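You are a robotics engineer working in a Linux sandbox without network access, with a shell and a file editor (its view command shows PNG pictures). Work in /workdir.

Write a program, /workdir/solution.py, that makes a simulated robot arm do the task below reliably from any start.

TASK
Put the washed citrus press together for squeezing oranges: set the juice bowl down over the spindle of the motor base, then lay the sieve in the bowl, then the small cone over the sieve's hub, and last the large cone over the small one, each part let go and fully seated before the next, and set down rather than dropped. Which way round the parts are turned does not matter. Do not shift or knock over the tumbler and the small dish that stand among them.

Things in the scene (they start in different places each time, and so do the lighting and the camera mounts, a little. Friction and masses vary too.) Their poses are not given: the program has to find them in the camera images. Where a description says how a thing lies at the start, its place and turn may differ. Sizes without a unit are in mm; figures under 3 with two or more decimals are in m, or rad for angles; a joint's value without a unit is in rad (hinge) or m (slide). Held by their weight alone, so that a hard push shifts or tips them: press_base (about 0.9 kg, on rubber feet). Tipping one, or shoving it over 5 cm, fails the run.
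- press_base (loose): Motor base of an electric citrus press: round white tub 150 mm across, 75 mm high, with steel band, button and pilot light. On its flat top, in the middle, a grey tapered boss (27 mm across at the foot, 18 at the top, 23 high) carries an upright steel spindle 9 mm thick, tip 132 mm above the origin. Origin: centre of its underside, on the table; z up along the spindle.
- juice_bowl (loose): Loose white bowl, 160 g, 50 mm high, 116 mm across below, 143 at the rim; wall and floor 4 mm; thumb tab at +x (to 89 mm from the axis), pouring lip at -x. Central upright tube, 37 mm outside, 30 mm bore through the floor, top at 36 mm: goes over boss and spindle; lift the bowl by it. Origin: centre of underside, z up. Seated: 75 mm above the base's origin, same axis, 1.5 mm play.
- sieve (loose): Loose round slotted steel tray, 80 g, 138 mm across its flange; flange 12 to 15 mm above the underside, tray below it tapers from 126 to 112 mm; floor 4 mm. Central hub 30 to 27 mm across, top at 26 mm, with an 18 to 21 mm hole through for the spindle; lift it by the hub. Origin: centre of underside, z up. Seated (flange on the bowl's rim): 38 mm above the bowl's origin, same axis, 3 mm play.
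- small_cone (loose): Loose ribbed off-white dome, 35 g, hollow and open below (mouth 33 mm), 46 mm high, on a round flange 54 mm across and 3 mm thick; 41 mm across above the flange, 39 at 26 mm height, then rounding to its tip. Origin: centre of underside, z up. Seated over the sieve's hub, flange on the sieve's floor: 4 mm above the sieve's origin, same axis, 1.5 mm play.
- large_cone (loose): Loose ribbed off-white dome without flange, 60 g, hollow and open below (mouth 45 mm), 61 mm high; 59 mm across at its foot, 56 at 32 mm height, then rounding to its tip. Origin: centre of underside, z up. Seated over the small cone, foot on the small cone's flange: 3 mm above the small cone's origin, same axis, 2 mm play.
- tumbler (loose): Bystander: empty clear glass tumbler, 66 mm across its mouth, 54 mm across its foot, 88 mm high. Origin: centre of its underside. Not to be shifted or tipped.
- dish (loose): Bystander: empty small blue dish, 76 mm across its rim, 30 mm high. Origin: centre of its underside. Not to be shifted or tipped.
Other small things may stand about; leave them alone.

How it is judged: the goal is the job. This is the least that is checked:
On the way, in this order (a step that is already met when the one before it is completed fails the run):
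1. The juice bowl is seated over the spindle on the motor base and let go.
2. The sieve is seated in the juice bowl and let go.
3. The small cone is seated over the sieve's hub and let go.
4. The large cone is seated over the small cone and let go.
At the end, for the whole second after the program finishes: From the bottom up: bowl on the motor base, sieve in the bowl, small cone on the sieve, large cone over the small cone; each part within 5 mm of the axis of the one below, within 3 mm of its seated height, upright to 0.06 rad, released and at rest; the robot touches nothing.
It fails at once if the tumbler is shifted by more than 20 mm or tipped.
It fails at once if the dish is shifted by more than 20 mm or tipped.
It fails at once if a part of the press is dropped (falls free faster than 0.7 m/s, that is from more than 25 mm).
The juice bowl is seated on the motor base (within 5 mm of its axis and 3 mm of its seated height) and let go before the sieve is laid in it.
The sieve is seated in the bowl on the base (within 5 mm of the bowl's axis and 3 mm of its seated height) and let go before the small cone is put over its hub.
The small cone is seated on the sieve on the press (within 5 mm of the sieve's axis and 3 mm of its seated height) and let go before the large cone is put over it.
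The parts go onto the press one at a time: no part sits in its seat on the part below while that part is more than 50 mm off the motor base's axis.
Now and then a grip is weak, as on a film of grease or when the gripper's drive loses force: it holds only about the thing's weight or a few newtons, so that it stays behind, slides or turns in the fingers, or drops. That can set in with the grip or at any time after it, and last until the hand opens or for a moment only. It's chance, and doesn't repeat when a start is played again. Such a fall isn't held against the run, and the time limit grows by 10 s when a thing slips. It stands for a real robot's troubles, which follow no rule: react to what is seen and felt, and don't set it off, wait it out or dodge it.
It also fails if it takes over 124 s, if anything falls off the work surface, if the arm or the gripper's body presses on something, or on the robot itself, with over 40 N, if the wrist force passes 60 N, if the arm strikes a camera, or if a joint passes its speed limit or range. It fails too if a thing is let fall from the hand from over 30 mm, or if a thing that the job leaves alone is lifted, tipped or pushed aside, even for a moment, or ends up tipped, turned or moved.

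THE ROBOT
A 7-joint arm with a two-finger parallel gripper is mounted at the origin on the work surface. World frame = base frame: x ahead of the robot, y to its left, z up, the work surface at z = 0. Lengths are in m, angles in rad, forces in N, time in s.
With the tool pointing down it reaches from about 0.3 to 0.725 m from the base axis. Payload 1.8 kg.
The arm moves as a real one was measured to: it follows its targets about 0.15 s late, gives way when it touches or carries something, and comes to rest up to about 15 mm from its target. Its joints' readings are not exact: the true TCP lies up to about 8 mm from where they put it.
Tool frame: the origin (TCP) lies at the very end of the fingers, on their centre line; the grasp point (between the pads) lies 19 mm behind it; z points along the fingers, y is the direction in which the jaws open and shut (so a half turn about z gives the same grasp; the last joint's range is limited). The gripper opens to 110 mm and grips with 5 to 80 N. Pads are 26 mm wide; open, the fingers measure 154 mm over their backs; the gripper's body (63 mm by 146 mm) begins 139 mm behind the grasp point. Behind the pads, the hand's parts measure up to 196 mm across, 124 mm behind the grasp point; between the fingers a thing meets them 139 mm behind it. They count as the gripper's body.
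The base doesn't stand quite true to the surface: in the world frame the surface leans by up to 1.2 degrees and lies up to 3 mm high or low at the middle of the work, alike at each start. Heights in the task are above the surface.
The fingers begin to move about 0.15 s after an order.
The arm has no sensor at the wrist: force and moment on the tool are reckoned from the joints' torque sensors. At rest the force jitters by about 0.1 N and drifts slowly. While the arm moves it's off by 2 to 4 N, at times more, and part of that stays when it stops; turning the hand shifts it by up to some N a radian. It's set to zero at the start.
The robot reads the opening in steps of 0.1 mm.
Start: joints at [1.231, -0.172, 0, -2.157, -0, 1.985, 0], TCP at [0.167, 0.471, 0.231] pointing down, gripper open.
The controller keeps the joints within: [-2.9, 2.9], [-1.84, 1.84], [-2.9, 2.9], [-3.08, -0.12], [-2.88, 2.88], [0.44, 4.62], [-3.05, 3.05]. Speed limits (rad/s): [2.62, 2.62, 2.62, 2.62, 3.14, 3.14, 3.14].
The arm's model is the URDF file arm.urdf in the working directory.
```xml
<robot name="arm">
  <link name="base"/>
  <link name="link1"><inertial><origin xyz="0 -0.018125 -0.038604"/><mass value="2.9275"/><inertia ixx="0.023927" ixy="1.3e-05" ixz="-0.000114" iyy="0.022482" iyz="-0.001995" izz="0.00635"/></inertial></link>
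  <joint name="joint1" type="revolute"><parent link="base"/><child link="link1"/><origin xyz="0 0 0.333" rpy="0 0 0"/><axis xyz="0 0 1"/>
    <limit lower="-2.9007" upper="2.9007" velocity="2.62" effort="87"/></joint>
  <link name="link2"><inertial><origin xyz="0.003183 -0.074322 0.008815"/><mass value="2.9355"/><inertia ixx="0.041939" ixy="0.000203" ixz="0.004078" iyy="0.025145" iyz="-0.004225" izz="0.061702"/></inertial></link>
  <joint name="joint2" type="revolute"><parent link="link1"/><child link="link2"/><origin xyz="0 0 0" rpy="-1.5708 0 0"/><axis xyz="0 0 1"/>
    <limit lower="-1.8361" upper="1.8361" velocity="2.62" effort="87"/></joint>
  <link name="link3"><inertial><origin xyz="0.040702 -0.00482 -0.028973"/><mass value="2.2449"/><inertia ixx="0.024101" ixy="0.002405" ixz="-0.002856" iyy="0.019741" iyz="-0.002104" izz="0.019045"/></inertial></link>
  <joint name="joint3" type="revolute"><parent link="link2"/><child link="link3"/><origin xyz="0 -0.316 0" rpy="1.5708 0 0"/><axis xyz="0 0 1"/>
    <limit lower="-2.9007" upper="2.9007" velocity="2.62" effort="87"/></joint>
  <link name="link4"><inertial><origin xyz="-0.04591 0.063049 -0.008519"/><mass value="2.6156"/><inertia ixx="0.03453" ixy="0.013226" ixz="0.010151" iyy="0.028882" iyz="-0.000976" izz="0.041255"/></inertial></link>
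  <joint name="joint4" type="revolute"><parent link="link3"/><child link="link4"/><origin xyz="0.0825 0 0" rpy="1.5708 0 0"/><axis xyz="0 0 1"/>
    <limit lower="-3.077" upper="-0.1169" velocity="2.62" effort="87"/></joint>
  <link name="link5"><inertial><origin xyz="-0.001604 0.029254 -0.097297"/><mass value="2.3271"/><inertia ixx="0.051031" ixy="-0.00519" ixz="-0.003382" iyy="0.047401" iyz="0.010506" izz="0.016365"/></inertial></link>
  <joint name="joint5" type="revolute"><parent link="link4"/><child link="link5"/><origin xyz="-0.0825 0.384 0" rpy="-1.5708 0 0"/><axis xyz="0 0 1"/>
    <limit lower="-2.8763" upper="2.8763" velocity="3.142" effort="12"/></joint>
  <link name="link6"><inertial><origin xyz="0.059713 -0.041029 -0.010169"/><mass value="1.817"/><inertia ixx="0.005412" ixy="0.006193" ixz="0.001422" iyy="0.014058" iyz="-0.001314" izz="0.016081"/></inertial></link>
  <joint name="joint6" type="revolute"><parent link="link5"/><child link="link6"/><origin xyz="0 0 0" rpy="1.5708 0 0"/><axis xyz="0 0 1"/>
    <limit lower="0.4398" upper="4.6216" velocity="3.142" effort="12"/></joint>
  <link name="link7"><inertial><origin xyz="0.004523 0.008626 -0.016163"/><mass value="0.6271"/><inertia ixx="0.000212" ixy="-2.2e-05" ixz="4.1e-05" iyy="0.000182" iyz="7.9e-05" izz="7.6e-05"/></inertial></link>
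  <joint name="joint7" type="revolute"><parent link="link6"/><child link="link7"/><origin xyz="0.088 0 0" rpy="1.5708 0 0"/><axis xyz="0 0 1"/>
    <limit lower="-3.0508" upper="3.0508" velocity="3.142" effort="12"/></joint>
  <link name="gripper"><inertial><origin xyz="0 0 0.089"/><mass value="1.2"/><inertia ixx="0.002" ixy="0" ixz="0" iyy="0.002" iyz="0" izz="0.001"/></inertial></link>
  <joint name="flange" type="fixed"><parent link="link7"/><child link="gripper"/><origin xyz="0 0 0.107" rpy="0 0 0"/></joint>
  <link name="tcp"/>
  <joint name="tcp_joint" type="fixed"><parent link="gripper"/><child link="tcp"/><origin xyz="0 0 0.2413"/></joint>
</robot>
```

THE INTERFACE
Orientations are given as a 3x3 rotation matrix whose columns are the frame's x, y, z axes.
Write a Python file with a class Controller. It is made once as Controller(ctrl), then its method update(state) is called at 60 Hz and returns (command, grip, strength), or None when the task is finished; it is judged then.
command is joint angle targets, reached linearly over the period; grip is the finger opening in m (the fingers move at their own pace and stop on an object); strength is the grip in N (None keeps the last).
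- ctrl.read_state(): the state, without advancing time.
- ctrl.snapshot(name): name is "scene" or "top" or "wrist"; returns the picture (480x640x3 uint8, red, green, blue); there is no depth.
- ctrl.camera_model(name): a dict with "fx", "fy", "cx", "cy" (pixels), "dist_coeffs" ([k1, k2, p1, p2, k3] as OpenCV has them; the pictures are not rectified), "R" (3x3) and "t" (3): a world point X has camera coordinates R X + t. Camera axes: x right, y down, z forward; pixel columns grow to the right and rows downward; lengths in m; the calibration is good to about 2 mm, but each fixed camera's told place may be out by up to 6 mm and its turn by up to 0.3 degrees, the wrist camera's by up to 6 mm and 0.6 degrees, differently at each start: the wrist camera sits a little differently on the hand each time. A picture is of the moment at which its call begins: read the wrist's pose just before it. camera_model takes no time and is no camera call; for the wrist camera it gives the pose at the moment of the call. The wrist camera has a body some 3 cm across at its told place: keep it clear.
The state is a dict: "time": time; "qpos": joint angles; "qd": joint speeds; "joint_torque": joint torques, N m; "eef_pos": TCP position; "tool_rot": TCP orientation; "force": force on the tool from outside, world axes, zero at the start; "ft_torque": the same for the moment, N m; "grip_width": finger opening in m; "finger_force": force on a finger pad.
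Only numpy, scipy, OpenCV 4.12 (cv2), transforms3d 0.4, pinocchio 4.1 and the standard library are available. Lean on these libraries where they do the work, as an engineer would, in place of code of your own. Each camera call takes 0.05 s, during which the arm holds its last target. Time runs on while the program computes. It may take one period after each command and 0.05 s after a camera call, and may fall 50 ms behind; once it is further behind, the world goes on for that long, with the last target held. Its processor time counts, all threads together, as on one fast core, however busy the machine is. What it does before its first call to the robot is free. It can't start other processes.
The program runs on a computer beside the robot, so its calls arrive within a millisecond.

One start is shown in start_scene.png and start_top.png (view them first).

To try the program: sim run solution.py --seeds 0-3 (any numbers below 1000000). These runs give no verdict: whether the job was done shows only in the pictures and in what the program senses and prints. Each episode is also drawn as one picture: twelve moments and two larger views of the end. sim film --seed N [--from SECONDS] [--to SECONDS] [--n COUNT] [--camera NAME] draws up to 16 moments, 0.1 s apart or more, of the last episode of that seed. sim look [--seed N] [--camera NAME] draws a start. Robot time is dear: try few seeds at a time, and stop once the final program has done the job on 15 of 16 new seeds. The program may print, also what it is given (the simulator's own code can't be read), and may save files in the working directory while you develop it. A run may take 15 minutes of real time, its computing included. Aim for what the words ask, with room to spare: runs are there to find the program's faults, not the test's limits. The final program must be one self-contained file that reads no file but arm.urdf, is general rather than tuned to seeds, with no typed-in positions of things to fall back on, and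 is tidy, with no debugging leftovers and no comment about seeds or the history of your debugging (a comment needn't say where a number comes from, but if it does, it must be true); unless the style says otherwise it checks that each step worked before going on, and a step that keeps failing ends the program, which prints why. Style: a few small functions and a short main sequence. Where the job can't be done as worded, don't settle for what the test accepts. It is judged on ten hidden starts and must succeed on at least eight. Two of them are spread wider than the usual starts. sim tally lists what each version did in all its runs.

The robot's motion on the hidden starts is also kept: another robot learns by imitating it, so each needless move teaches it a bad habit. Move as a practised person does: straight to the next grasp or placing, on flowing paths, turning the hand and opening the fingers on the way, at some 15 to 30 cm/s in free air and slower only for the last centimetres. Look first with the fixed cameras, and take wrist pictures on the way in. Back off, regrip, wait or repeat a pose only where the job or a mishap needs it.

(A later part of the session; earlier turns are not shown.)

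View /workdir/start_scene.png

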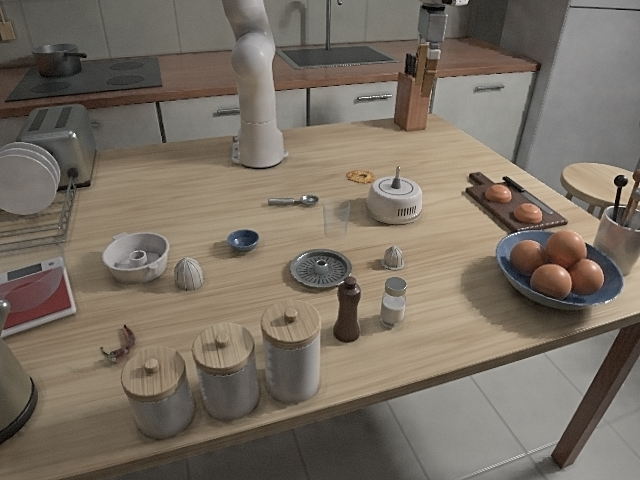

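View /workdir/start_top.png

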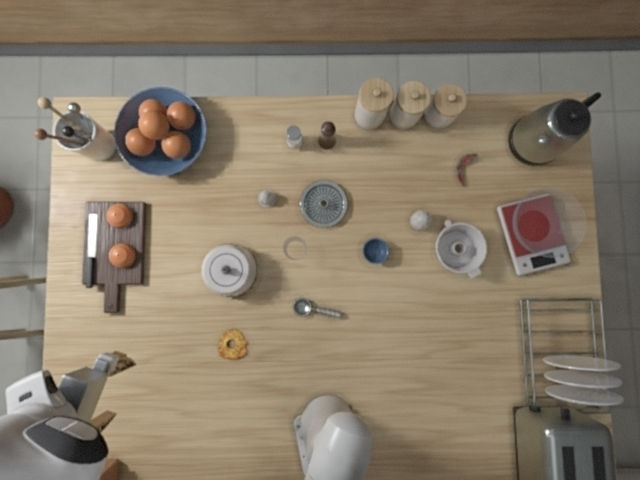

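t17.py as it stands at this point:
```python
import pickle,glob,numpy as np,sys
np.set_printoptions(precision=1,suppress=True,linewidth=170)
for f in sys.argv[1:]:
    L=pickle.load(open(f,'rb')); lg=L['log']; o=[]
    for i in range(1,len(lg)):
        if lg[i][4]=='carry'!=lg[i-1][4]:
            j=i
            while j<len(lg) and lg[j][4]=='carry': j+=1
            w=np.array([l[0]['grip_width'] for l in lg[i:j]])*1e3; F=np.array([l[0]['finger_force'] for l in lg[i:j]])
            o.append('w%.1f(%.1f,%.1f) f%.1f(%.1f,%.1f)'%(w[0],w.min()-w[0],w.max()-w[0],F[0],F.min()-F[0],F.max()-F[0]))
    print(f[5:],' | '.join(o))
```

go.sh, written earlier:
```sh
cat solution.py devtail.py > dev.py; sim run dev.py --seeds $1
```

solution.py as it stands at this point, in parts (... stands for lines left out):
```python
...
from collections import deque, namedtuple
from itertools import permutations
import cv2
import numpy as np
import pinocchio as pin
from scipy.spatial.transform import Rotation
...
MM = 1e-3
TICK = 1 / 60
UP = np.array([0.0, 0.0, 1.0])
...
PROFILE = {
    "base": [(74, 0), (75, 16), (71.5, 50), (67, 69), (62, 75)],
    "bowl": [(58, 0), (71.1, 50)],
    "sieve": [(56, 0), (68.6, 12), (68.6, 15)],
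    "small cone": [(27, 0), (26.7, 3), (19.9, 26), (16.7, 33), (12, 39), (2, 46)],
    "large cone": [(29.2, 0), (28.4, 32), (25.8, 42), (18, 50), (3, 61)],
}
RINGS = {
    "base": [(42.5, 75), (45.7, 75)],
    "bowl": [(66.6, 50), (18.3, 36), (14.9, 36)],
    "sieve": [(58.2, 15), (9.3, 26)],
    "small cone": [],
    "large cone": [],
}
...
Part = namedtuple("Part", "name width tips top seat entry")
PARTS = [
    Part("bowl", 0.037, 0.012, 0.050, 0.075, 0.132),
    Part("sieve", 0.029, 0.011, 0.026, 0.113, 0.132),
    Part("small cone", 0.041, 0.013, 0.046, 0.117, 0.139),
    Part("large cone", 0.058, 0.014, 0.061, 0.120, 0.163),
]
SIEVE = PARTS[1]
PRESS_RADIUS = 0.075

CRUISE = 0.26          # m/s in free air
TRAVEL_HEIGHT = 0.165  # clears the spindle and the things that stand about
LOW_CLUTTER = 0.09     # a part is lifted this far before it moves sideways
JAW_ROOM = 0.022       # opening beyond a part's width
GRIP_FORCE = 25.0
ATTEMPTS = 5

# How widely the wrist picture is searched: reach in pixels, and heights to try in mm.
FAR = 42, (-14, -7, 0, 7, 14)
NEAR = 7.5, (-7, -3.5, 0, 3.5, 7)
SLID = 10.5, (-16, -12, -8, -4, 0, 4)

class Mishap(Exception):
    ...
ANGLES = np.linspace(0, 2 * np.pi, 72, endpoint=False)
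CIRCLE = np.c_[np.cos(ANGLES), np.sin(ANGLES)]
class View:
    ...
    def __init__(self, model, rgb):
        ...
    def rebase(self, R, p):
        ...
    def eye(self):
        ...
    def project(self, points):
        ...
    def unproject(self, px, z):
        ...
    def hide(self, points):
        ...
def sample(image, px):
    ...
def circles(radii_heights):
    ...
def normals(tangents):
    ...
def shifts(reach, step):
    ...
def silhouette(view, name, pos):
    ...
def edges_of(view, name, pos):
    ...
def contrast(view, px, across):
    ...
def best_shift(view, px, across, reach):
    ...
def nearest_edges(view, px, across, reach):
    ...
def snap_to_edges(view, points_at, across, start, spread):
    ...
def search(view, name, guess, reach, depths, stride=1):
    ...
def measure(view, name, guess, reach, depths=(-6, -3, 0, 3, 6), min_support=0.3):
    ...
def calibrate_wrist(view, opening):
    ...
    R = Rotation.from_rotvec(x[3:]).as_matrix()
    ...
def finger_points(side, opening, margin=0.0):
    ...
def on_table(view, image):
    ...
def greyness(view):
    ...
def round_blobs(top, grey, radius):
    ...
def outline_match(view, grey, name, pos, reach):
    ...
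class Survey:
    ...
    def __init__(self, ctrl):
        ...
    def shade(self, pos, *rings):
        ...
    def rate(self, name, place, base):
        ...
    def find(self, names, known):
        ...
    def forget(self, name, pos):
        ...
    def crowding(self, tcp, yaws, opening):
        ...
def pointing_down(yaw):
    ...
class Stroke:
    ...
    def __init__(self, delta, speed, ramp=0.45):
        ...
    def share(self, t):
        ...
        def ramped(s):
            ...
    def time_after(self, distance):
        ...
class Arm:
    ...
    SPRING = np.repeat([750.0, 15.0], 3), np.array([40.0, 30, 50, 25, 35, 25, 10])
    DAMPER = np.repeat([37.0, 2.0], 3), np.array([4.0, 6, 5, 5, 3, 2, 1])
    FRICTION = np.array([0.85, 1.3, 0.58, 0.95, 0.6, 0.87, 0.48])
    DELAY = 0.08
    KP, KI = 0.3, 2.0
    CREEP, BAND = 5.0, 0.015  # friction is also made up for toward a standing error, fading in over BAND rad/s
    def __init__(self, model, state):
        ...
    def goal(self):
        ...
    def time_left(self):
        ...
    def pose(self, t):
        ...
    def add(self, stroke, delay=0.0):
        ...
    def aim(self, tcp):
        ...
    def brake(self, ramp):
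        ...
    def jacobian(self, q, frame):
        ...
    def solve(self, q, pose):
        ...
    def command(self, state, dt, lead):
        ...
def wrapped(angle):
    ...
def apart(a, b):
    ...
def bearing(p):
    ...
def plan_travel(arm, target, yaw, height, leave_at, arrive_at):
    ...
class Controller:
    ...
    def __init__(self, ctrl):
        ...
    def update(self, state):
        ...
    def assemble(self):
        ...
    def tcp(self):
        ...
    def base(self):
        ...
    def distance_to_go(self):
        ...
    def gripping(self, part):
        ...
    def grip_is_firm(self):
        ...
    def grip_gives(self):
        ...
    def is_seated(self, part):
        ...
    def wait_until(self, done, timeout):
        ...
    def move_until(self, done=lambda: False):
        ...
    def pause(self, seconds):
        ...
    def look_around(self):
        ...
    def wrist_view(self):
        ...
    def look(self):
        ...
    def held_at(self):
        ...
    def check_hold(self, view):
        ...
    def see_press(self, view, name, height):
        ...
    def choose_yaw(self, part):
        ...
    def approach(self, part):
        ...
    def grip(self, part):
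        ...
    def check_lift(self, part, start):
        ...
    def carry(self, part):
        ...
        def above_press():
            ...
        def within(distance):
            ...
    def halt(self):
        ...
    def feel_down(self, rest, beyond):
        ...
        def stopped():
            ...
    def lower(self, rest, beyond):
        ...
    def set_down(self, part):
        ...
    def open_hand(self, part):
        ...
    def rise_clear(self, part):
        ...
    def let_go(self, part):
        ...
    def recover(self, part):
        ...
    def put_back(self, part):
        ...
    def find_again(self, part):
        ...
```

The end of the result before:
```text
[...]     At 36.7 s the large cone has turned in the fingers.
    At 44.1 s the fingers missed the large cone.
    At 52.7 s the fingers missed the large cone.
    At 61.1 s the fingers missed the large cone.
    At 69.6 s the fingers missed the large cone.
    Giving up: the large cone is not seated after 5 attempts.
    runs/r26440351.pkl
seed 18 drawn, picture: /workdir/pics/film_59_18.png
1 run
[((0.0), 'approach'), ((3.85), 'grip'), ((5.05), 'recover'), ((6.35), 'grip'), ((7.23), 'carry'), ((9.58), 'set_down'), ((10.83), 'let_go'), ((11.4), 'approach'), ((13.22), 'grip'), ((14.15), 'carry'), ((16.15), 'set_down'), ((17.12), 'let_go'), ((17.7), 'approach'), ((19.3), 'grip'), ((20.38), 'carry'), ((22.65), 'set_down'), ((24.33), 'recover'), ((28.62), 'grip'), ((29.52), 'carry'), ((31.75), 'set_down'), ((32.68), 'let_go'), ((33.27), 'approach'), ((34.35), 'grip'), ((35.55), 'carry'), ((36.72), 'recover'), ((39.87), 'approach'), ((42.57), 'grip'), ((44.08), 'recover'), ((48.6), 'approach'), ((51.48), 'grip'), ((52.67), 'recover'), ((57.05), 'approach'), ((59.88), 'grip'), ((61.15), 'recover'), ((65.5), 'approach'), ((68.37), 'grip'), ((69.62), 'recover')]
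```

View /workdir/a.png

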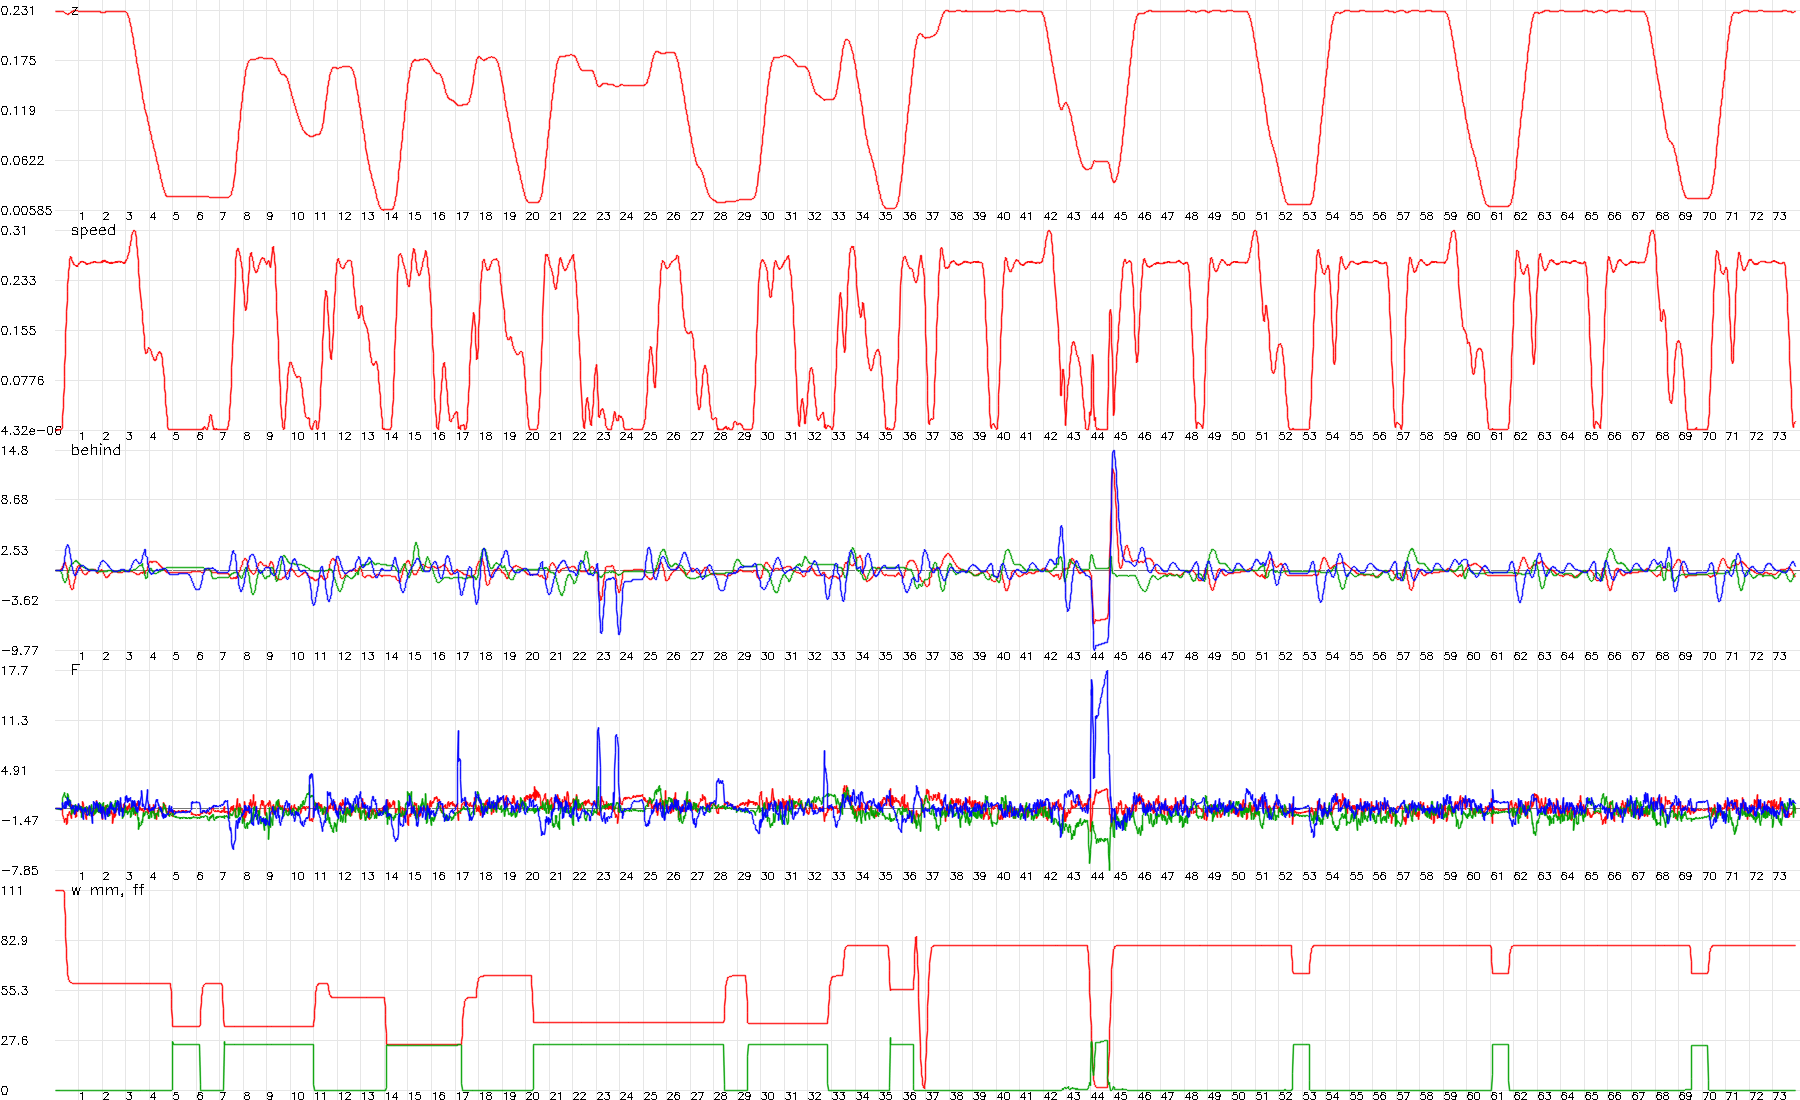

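```bash
cd /workdir; python rep.py | tail -16; python - <<'E'
import cv2,glob,pickle,numpy as np
L=pickle.load(open('runs/r26440351.pkl','rb')); k=[i for i,p in enumerate(L['pics']) if p[0]['time']>36.8][:6]
cv2.imwrite('a.png',np.vstack([np.hstack([cv2.imread('/tmp/p%d.png'%i) for i in r]) for r in (k[:3],k[3:])]))
E
```

View /workdir/a.png

```text
25 34.35 large cone ok  [476.4 -31.2  -5.9] d [ 0.3  2.1 -0.2] tool [  0.3  -0.3 117.3] yaw 1.06 seen 1.00 sup 0.71 cpu 4
26 35.88 large cone ok  [478.1 -29.4  13.5] d [1.5 2.2 4.7] tool [2.6 0.2 9.1] yaw 1.06 seen 0.69 sup 0.74 cpu 0
27 36.72 large cone NO  [510.1   6.8 193.5] d [ 6.1 -0.2 -1.3] tool [ 5.5  5.6 10.4] yaw 1.05 seen 0.75 sup 0.22 cpu 7
28 37.17 large cone NO  [562.2  74.6 118.3] d [ 9.8  6.3 -3.5] tool [10.4  5.4 82.2] yaw 1.05 seen 1.00 sup 0.39 cpu 11
29 42.48 large cone ok  [519.  -13.7  26.7] d [-0.7  4.8 26.7] tool [ -7.1  10.1 129.1] yaw 1.40 seen 1.00 sup 0.43 cpu 31
30 42.57 large cone ok  [519.9  -9.3  37.4] d [ 1.   4.4 10.6] tool [  5.1   2.8 105. ] yaw 1.40 seen 1.00 sup 0.42 cpu 3
31 44.93 large cone NO  [516.4 -12.   31.3] d [ 8.5 -2.2 -6. ] tool [-0.7  8.9  9. ] yaw 1.40 seen 0.83 sup 0.42 cpu 11
32 51.23 large cone ok  [515.8 -34.9  -2.8] d [-1.9 -9.3 -2.8] tool [-19.2  14.7 158.7] yaw 1.23 seen 1.00 sup 0.43 cpu 32
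33 51.48 large cone ok  [514.5 -32.9  -2.3] d [-1.2  2.   0.5] tool [ -3.5  -1.2 116.7] yaw 1.23 seen 1.00 sup 0.37 cpu 4
34 53.17 large cone NO  [514.4 -34.2  -5.8] d [-0.7 -1.5 -3.5] tool [-1.6 -0.2 17.8] yaw 1.23 seen 0.90 sup 0.35 cpu 11
35 59.67 large cone ok  [513.4 -31.9   2.5] d [ 0.9 -9.1  2.5] tool [-17.8  16.8 152.9] yaw 1.23 seen 1.00 sup 0.37 cpu 31
36 59.88 large cone ok  [510.7 -32.4  -4. ] d [-2.7 -0.5 -6.5] tool [ -7.3   0.6 125. ] yaw 1.23 seen 1.00 sup 0.40 cpu 4
37 61.63 large cone NO  [505.9 -38.8 -19.7] d [ -5.4  -6.7 -15.8] tool [-8.1 -2.8 30.1] yaw 1.23 seen 0.92 sup 0.43 cpu 11
38 68.12 large cone ok  [518.7 -35.2  -2.4] d [  6.9 -12.4  -2.4] tool [-18.7  23.3 157.6] yaw 1.23 seen 1.00 sup 0.34 cpu 27
39 68.37 large cone ok  [517.6 -30.6   4.8] d [-1.1  4.6  7.3] tool [ -1.6   4.  109.4] yaw 1.23 seen 1.00 sup 0.33 cpu 4
40 70.12 large cone NO  [513.8 -37.8 -13.8] d [ -4.4  -7.6 -18.6] tool [-8.6 -1.5 32.9] yaw 1.23 seen 0.97 sup 0.29 cpu 14
```

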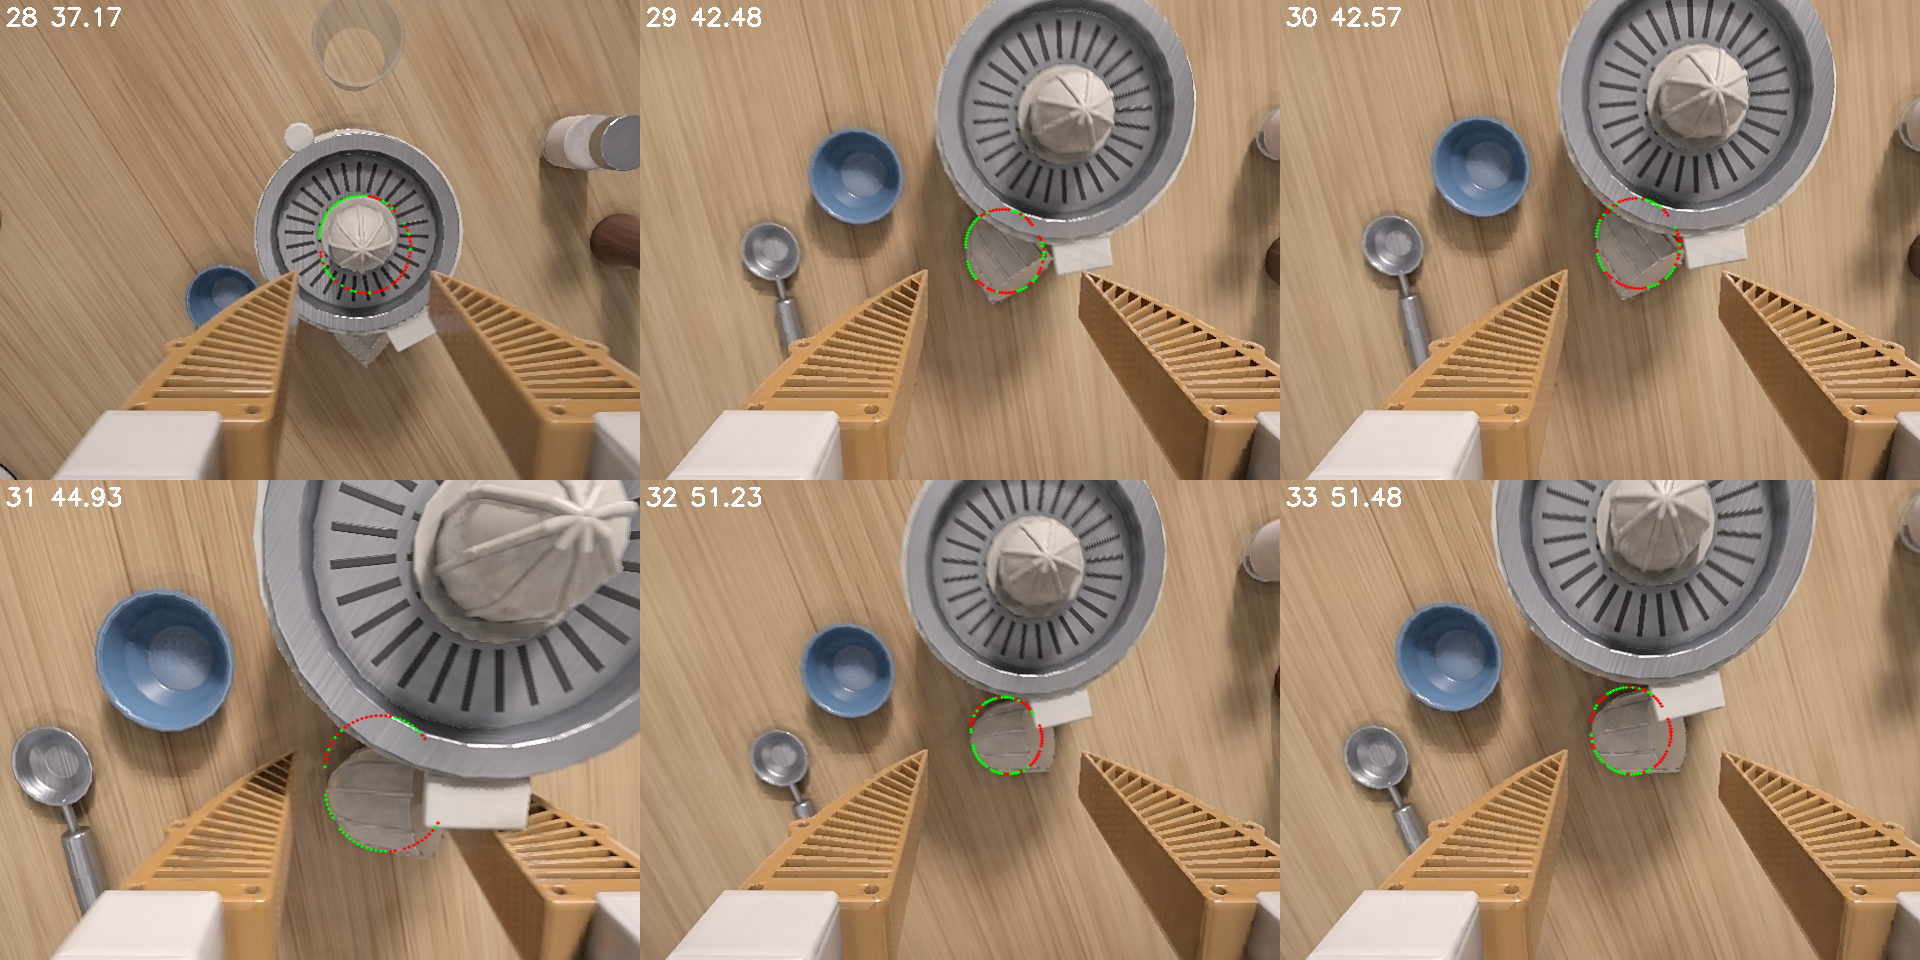

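```bash
cd /workdir; sed -i 's/^ATTEMPTS = 5/ATTEMPTS = 4/' solution.py; sim run solution.py --seeds 1000-1007
```

```text
seed 1000: ran (28.02 s, 0.07 s of it while the program computed)
  peaks (forces smoothed over 0.04 s; joint_speed as a share of its limit): {'wrist_N': 5.88, 'joint_speed': 0.48}
  printed:
    The press is assembled.
seed 1001: ran (35.03 s, 0.06 s of it while the program computed)
  peaks (forces smoothed over 0.04 s; joint_speed as a share of its limit): {'wrist_N': 6.99, 'joint_speed': 0.47}
  printed:
    At 26.6 s the large cone slides in the fingers.
    The press is assembled.
seed 1002: ran (41.01 s, 0.14 s of it while the program computed)
  peaks (forces smoothed over 0.04 s; joint_speed as a share of its limit): {'wrist_N': 10.09, 'joint_speed': 0.3}
  printed:
    At 3.2 s the bowl is not where it was seen.
    At 5.9 s the bowl slides in the fingers.
    At 30.8 s the large cone slides in the fingers.
    The press is assembled.
seed 1003: ran (26.97 s, 0.07 s of it while the program computed)
  peaks (forces smoothed over 0.04 s; joint_speed as a share of its limit): {'wrist_N': 6.31, 'joint_speed': 0.29}
  printed:
    The press is assembled.
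seed 1004: ran (38.16 s, 0.06 s of it while the program computed)
  peaks (forces smoothed over 0.04 s; joint_speed as a share of its limit): {'wrist_N': 8.03, 'joint_speed': 0.31}
  printed:
    At 27.8 s the large cone slides in the fingers.
    At 30.3 s the large cone slides in the fingers.
    The press is assembled.
seed 1005: ran (43.29 s, 0.06 s of it while the program computed)
  peaks (forces smoothed over 0.04 s; joint_speed as a share of its limit): {'wrist_N': 9.16, 'joint_speed': 0.27}
  printed:
    At 9.4 s the bowl catches above its seat.
    The press is assembled.
seed 1006: ran (29.34 s, 0.06 s of it while the program computed)
  peaks (forces smoothed over 0.04 s; joint_speed as a share of its limit): {'wrist_N': 5.48, 'joint_speed': 0.36}
  printed:
    The press is assembled.
seed 1007: ran (29.48 s, 0.07 s of it while the program computed)
  peaks (forces smoothed over 0.04 s; joint_speed as a share of its limit): {'wrist_N': 4.89, 'joint_speed': 0.41}
  printed:
    The press is assembled.
seed 1000 drawn, picture: /workdir/pics/film_67_1000.png
seed 1001 drawn, picture: /workdir/pics/film_67_1001.png
seed 1002 drawn, picture: /workdir/pics/film_67_1002.png
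seed 1003 drawn, picture: /workdir/pics/film_67_1003.png
seed 1004 drawn, picture: /workdir/pics/film_67_1004.png
seed 1005 drawn, picture: /workdir/pics/film_67_1005.png
seed 1006 drawn, picture: /workdir/pics/film_67_1006.png
seed 1007 drawn, picture: /workdir/pics/film_67_1007.png
8 run
```

```bash
cd /workdir; sh go.sh 1002,1004,1005 | tee out.txt; for f in $(grep -o 'runs/.*pkl' out.txt); do python t17.py $f; python rep.py $f | sed -n '2,12p;/large/p'; done
```

```text
seed 1002: ran (33.72 s, 0.06 s of it while the program computed)
  peaks (forces smoothed over 0.04 s; joint_speed as a share of its limit): {'wrist_N': 6.79, 'joint_speed': 0.3}
  printed:
    The press is assembled.
    runs/r26737072.pkl
seed 1004: ran (33.04 s, 0.12 s of it while the program computed)
  peaks (forces smoothed over 0.04 s; joint_speed as a share of its limit): {'wrist_N': 4.66, 'joint_speed': 0.31}
  printed:
    The press is assembled.
    runs/r26726792.pkl
seed 1005: ran (32.22 s, 0.06 s of it while the program computed)
  peaks (forces smoothed over 0.04 s; joint_speed as a share of its limit): {'wrist_N': 8.75, 'joint_speed': 0.27}
  printed:
    The press is assembled.
    runs/r26736726.pkl
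seed 1002 drawn, picture: /workdir/pics/film_70_1002.png
seed 1004 drawn, picture: /workdir/pics/film_70_1004.png
seed 1005 drawn, picture: /workdir/pics/film_70_1005.png
3 run
r26737072.pkl w34.8(0.0,0.0) f25.0(-0.0,0.0) | w25.1(0.0,0.0) f24.9(-0.0,0.0) | w37.1(0.0,0.0) f24.9(-0.0,0.0) | w55.3(0.0,0.0) f24.9(-0.0,0.0)
 1  3.19 bowl       ok  [691.8 -27.5  10.5] d [-2.2 -1.4 10.5] tool [ 13.4  -9.  145. ] yaw -1.50 seen 0.94 sup 0.30 cpu 43
 2  3.46 bowl       ok  [690.3 -24.8   6.7] d [-1.5  2.7 -3.8] tool [ -2.    2.5 110.8] yaw -1.56 seen 0.88 sup 0.56 cpu 7
 3  4.96 bowl       ok  [690.1 -23.1  26. ] d [-0.7  1.8  1.7] tool [-2.   0.7 11.2] yaw -1.56 seen 0.66 sup 0.48 cpu 11
 4  6.22 bowl       ok  [ 556.9 -165.4  164.1] d [-0.3  0.7 -1.6] tool [-2.7  1.  12.8] yaw -1.56 seen 0.66 sup 0.48 cpu 15
 4  6.22 base       ok  [ 469.9 -258.6    9.1] d [-5.   0.   9.1] tool [ 89.7  88.9 167.8] yaw -1.56 seen 0.85 sup 0.41 cpu 39
 5  6.39 bowl       ok  [ 527.5 -198.1  163.9] d [ 0.1  0.  -0.1] tool [-2.7  0.9 12.9] yaw -1.56 seen 0.66 sup 0.46 cpu 10
 5  6.39 base       ok  [ 468.9 -258.6    8. ] d [-1.1  0.1 -1.1] tool [ 57.2  60.2 168.8] yaw -1.56 seen 0.56 sup 0.38 cpu 8
 6  8.76 bowl       ok  [ 470.5 -254.1   85.3] d [1.7 4.5 2.3] tool [-8.3  0.6 25.9] yaw -1.57 seen 0.84 sup 0.49 cpu 11
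 7 11.18 sieve      ok  [355.9 262.1  -4.3] d [ 6.5  5.1 -4.3] tool [-20.   -3.8 157.9] yaw -1.56 seen 0.87 sup 0.64 cpu 39
 8 11.62 sieve      ok  [355.  262.5  -4.9] d [-0.9  0.4 -0.6] tool [-0.3  1.3 82.9] yaw -1.56 seen 0.84 sup 0.74 cpu 8
 9 12.89 sieve      ok  [355.  263.7  13.7] d [-0.5  1.2  3.7] tool [-1.6  0.4  7.2] yaw -1.56 seen 0.67 sup 0.69 cpu 7
18 25.29 large cone ok  [644.4 291.1   0.5] d [ 6.9 -3.3  0.5] tool [-14.7  -7.1 153.1] yaw -1.90 seen 1.00 sup 0.54 cpu 35
19 25.52 large cone ok  [644.  290.4  -1.3] d [-0.4 -0.7 -1.8] tool [  1.5  -4.6 118.2] yaw -1.91 seen 1.00 sup 0.57 cpu 3
20 27.14 large cone ok  [644.4 292.   16.1] d [-0.1  1.5  1.9] tool [-1.   0.6 12.9] yaw -1.91 seen 0.69 sup 0.66 cpu 0
21 29.51 large cone ok  [ 499.1 -162.   201.7] d [-0.1  0.4 -0.2] tool [-1.3  0.8 13.2] yaw -1.91 seen 0.71 sup 0.57 cpu 4
23 31.81 large cone ok  [ 472.5 -257.4  133.4] d [ 0.8 -1.3  2.7] tool [-0.1  0.6 22.5] yaw -1.91 seen 1.00 sup 0.52 cpu 4
r26726792.pkl w34.7(0.0,0.0) f25.0(-0.0,0.0) | w24.7(0.0,0.0) f24.9(-0.0,0.0) | w35.6(0.0,0.0) f25.0(-0.0,0.0) | w53.1(0.0,0.0) f25.0(-0.0,0.0)
 1  2.73 bowl       ok  [504.1 -26.4   5.3] d [6.4 4.1 5.3] tool [ 15.8  -4.2 148.9] yaw -0.81 seen 0.94 sup 0.56 cpu 52
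 2  3.01 bowl       ok  [504.1 -25.8   4.9] d [-0.   0.6 -0.4] tool [  0.5  -2.4 107.7] yaw -0.86 seen 0.89 sup 0.54 cpu 7
 3  4.49 bowl       ok  [503.6 -23.7  20.6] d [0.1 1.7 0.4] tool [-1.2 -1.2 11.8] yaw -0.86 seen 0.63 sup 0.47 cpu 11
 4  5.51 bowl       ok  [ 491.1 -149.   162.4] d [ 0.   0.4 -1. ] tool [-1.5 -1.4 12.8] yaw -0.86 seen 0.63 sup 0.47 cpu 11
 4  5.51 base       ok  [ 472.9 -274.2   11.1] d [-3.6 -0.9 11.1] tool [ 81.7  93.8 164.2] yaw -0.86 seen 0.82 sup 0.69 cpu 43
 5  5.67 bowl       ok  [ 485.8 -192.   164.1] d [-0.  -0.   0.1] tool [-1.5 -1.4 12.8] yaw -0.86 seen 0.62 sup 0.48 cpu 11
 5  5.67 base       ok  [ 471.3 -274.4    9.7] d [-1.6 -0.2 -1.4] tool [ 51.5  63.2 167.2] yaw -0.86 seen 0.56 sup 0.72 cpu 7
 6  7.97 bowl       ok  [ 469.9 -272.3   83.5] d [-1.4  2.1 -1.1] tool [-5.5 -0.2 29.5] yaw -0.86 seen 0.85 sup 0.47 cpu 12
 7 10.93 sieve      ok  [406. 402.  -6.] d [ 2.8  4.6 -6. ] tool [-15.2 -14.8 161. ] yaw -0.86 seen 0.92 sup 0.71 cpu 47
 8 11.38 sieve      ok  [405.5 403.1  -4.5] d [-0.5  1.1  1.6] tool [-2.3 -0.9 81.6] yaw -0.86 seen 0.84 sup 0.64 cpu 7
 9 12.68 sieve      ok  [405.6 404.9  13.8] d [-0.1  1.6  1.4] tool [-1.5 -0.9  9.6] yaw -0.86 seen 0.65 sup 0.65 cpu 10
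18 26.21 large cone ok  [ 406.8 -116.6    4.2] d [-4.4 -4.5  4.2] tool [-13.3   4.5 151.5] yaw -1.18 seen 1.00 sup 0.67 cpu 39
19 26.43 large cone ok  [ 407.6 -115.6    4.3] d [0.8 1.  0.1] tool [  1.6   3.3 117.5] yaw -1.22 seen 1.00 sup 0.68 cpu 0
20 27.98 large cone ok  [ 407.9 -113.1   19.5] d [-0.   2.1  0.3] tool [-2.2 -0.8 13.6] yaw -1.21 seen 0.68 sup 0.68 cpu 3
21 28.81 large cone ok  [ 435.1 -181.4  195.2] d [-0.3  1.  -1.8] tool [-3.3 -0.8 15.4] yaw -1.21 seen 0.68 sup 0.59 cpu 4
23 31.07 large cone ok  [ 471.5 -275.2  129.1] d [ 1.  -1.6 -0.5] tool [-2.1 -0.8 29. ] yaw -1.21 seen 1.00 sup 0.62 cpu 4
r26736726.pkl w34.6(0.0,0.0) f25.0(-0.0,0.0) | w25.4(0.0,0.0) f24.9(-0.0,0.0) | w37.5(0.0,0.0) f25.0(-0.0,0.0) | w55.5(0.0,0.0) f25.0(-0.0,0.0)
 1  3.04 bowl       ok  [713.4  40.6   3.8] d [ 9.9 -3.4  3.8] tool [ 21.9 -15.5 152. ] yaw -1.15 seen 0.96 sup 0.36 cpu 48
 2  3.34 bowl       ok  [711.7  43.    1.8] d [-1.7  2.4 -2. ] tool [ -0.8  -1.1 108.8] yaw -1.21 seen 0.88 sup 0.47 cpu 8
 3  4.84 bowl       ok  [710.8  46.1  21.3] d [-1.3  2.7  2. ] tool [-3.5  0.2 10.5] yaw -1.21 seen 0.62 sup 0.53 cpu 11
 4  6.56 bowl       ok  [ 557.3 -224.7  164.8] d [-0.5  0.3 -1.9] tool [-3.9  0.6 12.5] yaw -1.21 seen 0.64 sup 0.43 cpu 11
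 4  6.56 base       ok  [ 491.8 -336.5    7.9] d [-6.9 -0.6  7.9] tool [ 77.7 101.2 169.4] yaw -1.21 seen 0.79 sup 0.45 cpu 48
 5  6.72 bowl       ok  [ 535.2 -263.1  164.6] d [ 0.   0.2 -0.3] tool [-4.1  0.5 12.8] yaw -1.21 seen 0.64 sup 0.46 cpu 15
 5  6.72 base       ok  [ 491.8 -335.9    8.3] d [0.  0.5 0.5] tool [ 48.9  66.5 169.1] yaw -1.21 seen 0.54 sup 0.37 cpu 3
 6 10.07 bowl       ok  [ 490.4 -329.8   81.5] d [-1.4  6.1 -1.8] tool [-12.9   1.3  28. ] yaw -1.21 seen 0.83 sup 0.50 cpu 11
 7 12.54 sieve      ok  [521.2 211.7  -7. ] d [ 2.8  3.4 -7. ] tool [-16.   -9.7 160.3] yaw -1.21 seen 0.89 sup 0.66 cpu 47
 8 12.99 sieve      ok  [520.1 212.2  -4.6] d [-1.1  0.4  2.4] tool [-2.5  0.9 79.2] yaw -1.21 seen 0.83 sup 0.67 cpu 8
 9 14.28 sieve      ok  [519.7 214.1  16. ] d [-0.8  1.8  3.7] tool [-2.5  0.2  7.4] yaw -1.21 seen 0.63 sup 0.75 cpu 11
18 25.07 large cone ok  [ 644.7 -134.4    5. ] d [-3.6 -0.5  5. ] tool [ -9.8 -10.7 150.1] yaw -1.21 seen 1.00 sup 0.47 cpu 42
19 25.29 large cone ok  [ 643.6 -134.4    3.6] d [-1.1  0.  -1.3] tool [ -1.7   4.3 119.4] yaw -1.21 seen 1.00 sup 0.58 cpu 3
20 26.91 large cone ok  [ 642.8 -131.6   21.3] d [-1.2  2.4  2.3] tool [-3.4  0.3 12.7] yaw -1.21 seen 0.68 sup 0.68 cpu 0
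21 28.04 large cone ok  [ 547.2 -253.6  198.9] d [-0.2  0.3 -0.6] tool [-3.7  0.4 13.3] yaw -1.21 seen 0.69 sup 0.66 cpu 4
23 30.31 large cone ok  [ 492.5 -332.4  130.8] d [ 1.3 -0.6  1.2] tool [-3.2  0.4 25. ] yaw -1.21 seen 1.00 sup 0.54 cpu 7
```

```bash
cd /workdir; cat > t20.py <<'E'
import pickle,cv2,numpy as np
rows=[]
for f in ('r26737072','r26736726'):
    L=pickle.load(open('runs/%s.pkl'%f,'rb')); r=[]
    for m in [L['meas'][0]]+[m for m in L['meas'] if m['name']=='base']:
        c=m['px'].mean(0).astype(int); im=cv2.resize(np.pad(L['pics'][m['pic']][2],((200,200),(200,200),(0,0)))[c[1]+90:c[1]+310,c[0]+90:c[0]+310,::-1],None,fx=3,fy=3,interpolation=cv2.INTER_CUBIC)
        for p,s in zip(m['px'],m['s']): cv2.circle(im,tuple(((p-c+110.5)*3).astype(int)),1,(0,255,0) if s>.3 else (0,0,255),-1)
        r.append(im)
    rows.append(np.hstack(r))
cv2.imwrite('a.png',np.vstack(rows))
E
python t20.py
```

View /workdir/a.png

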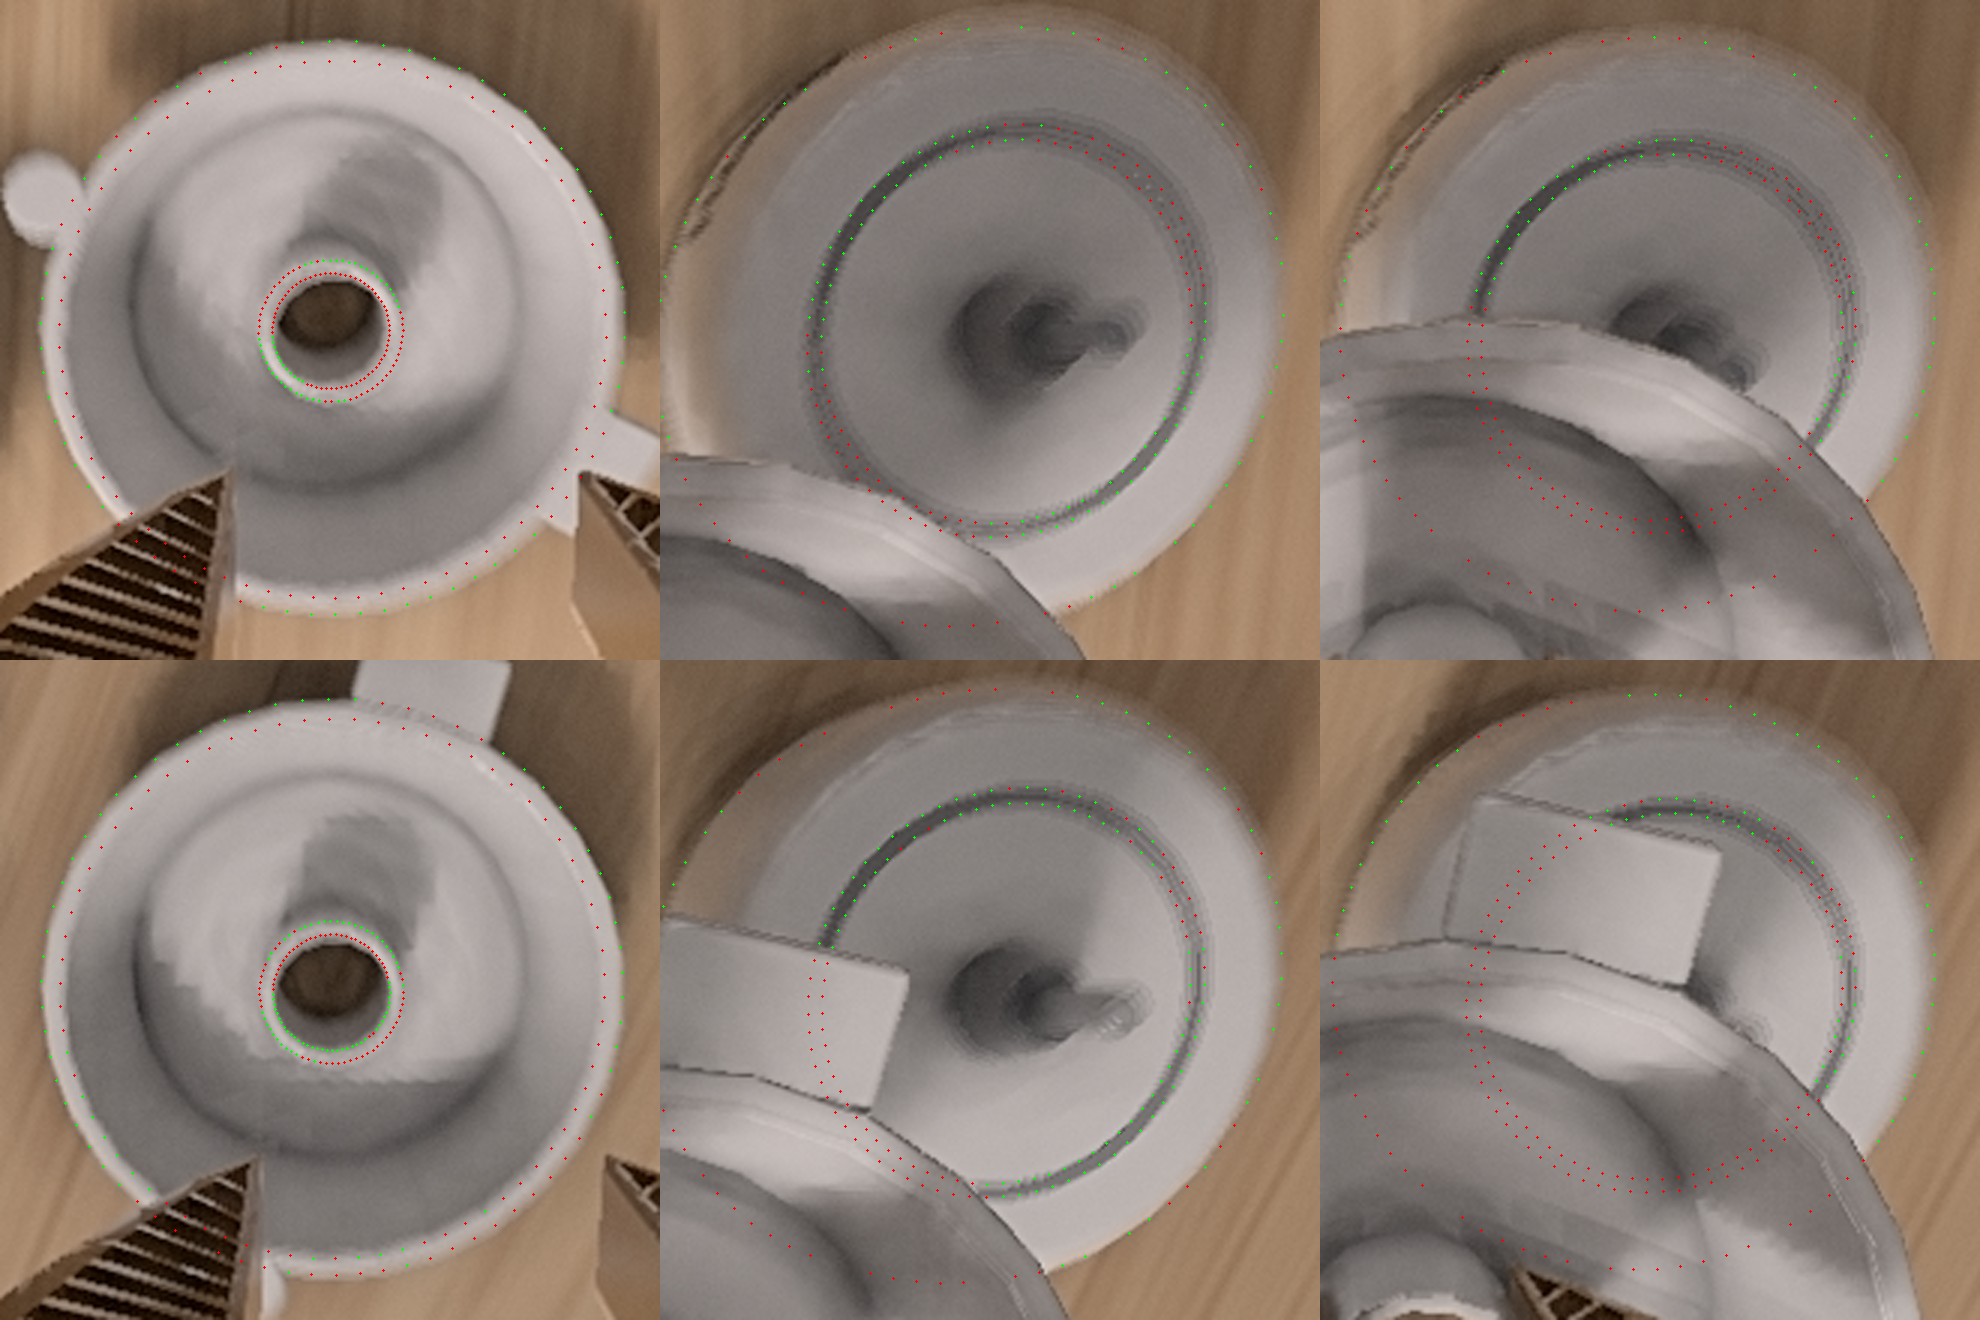

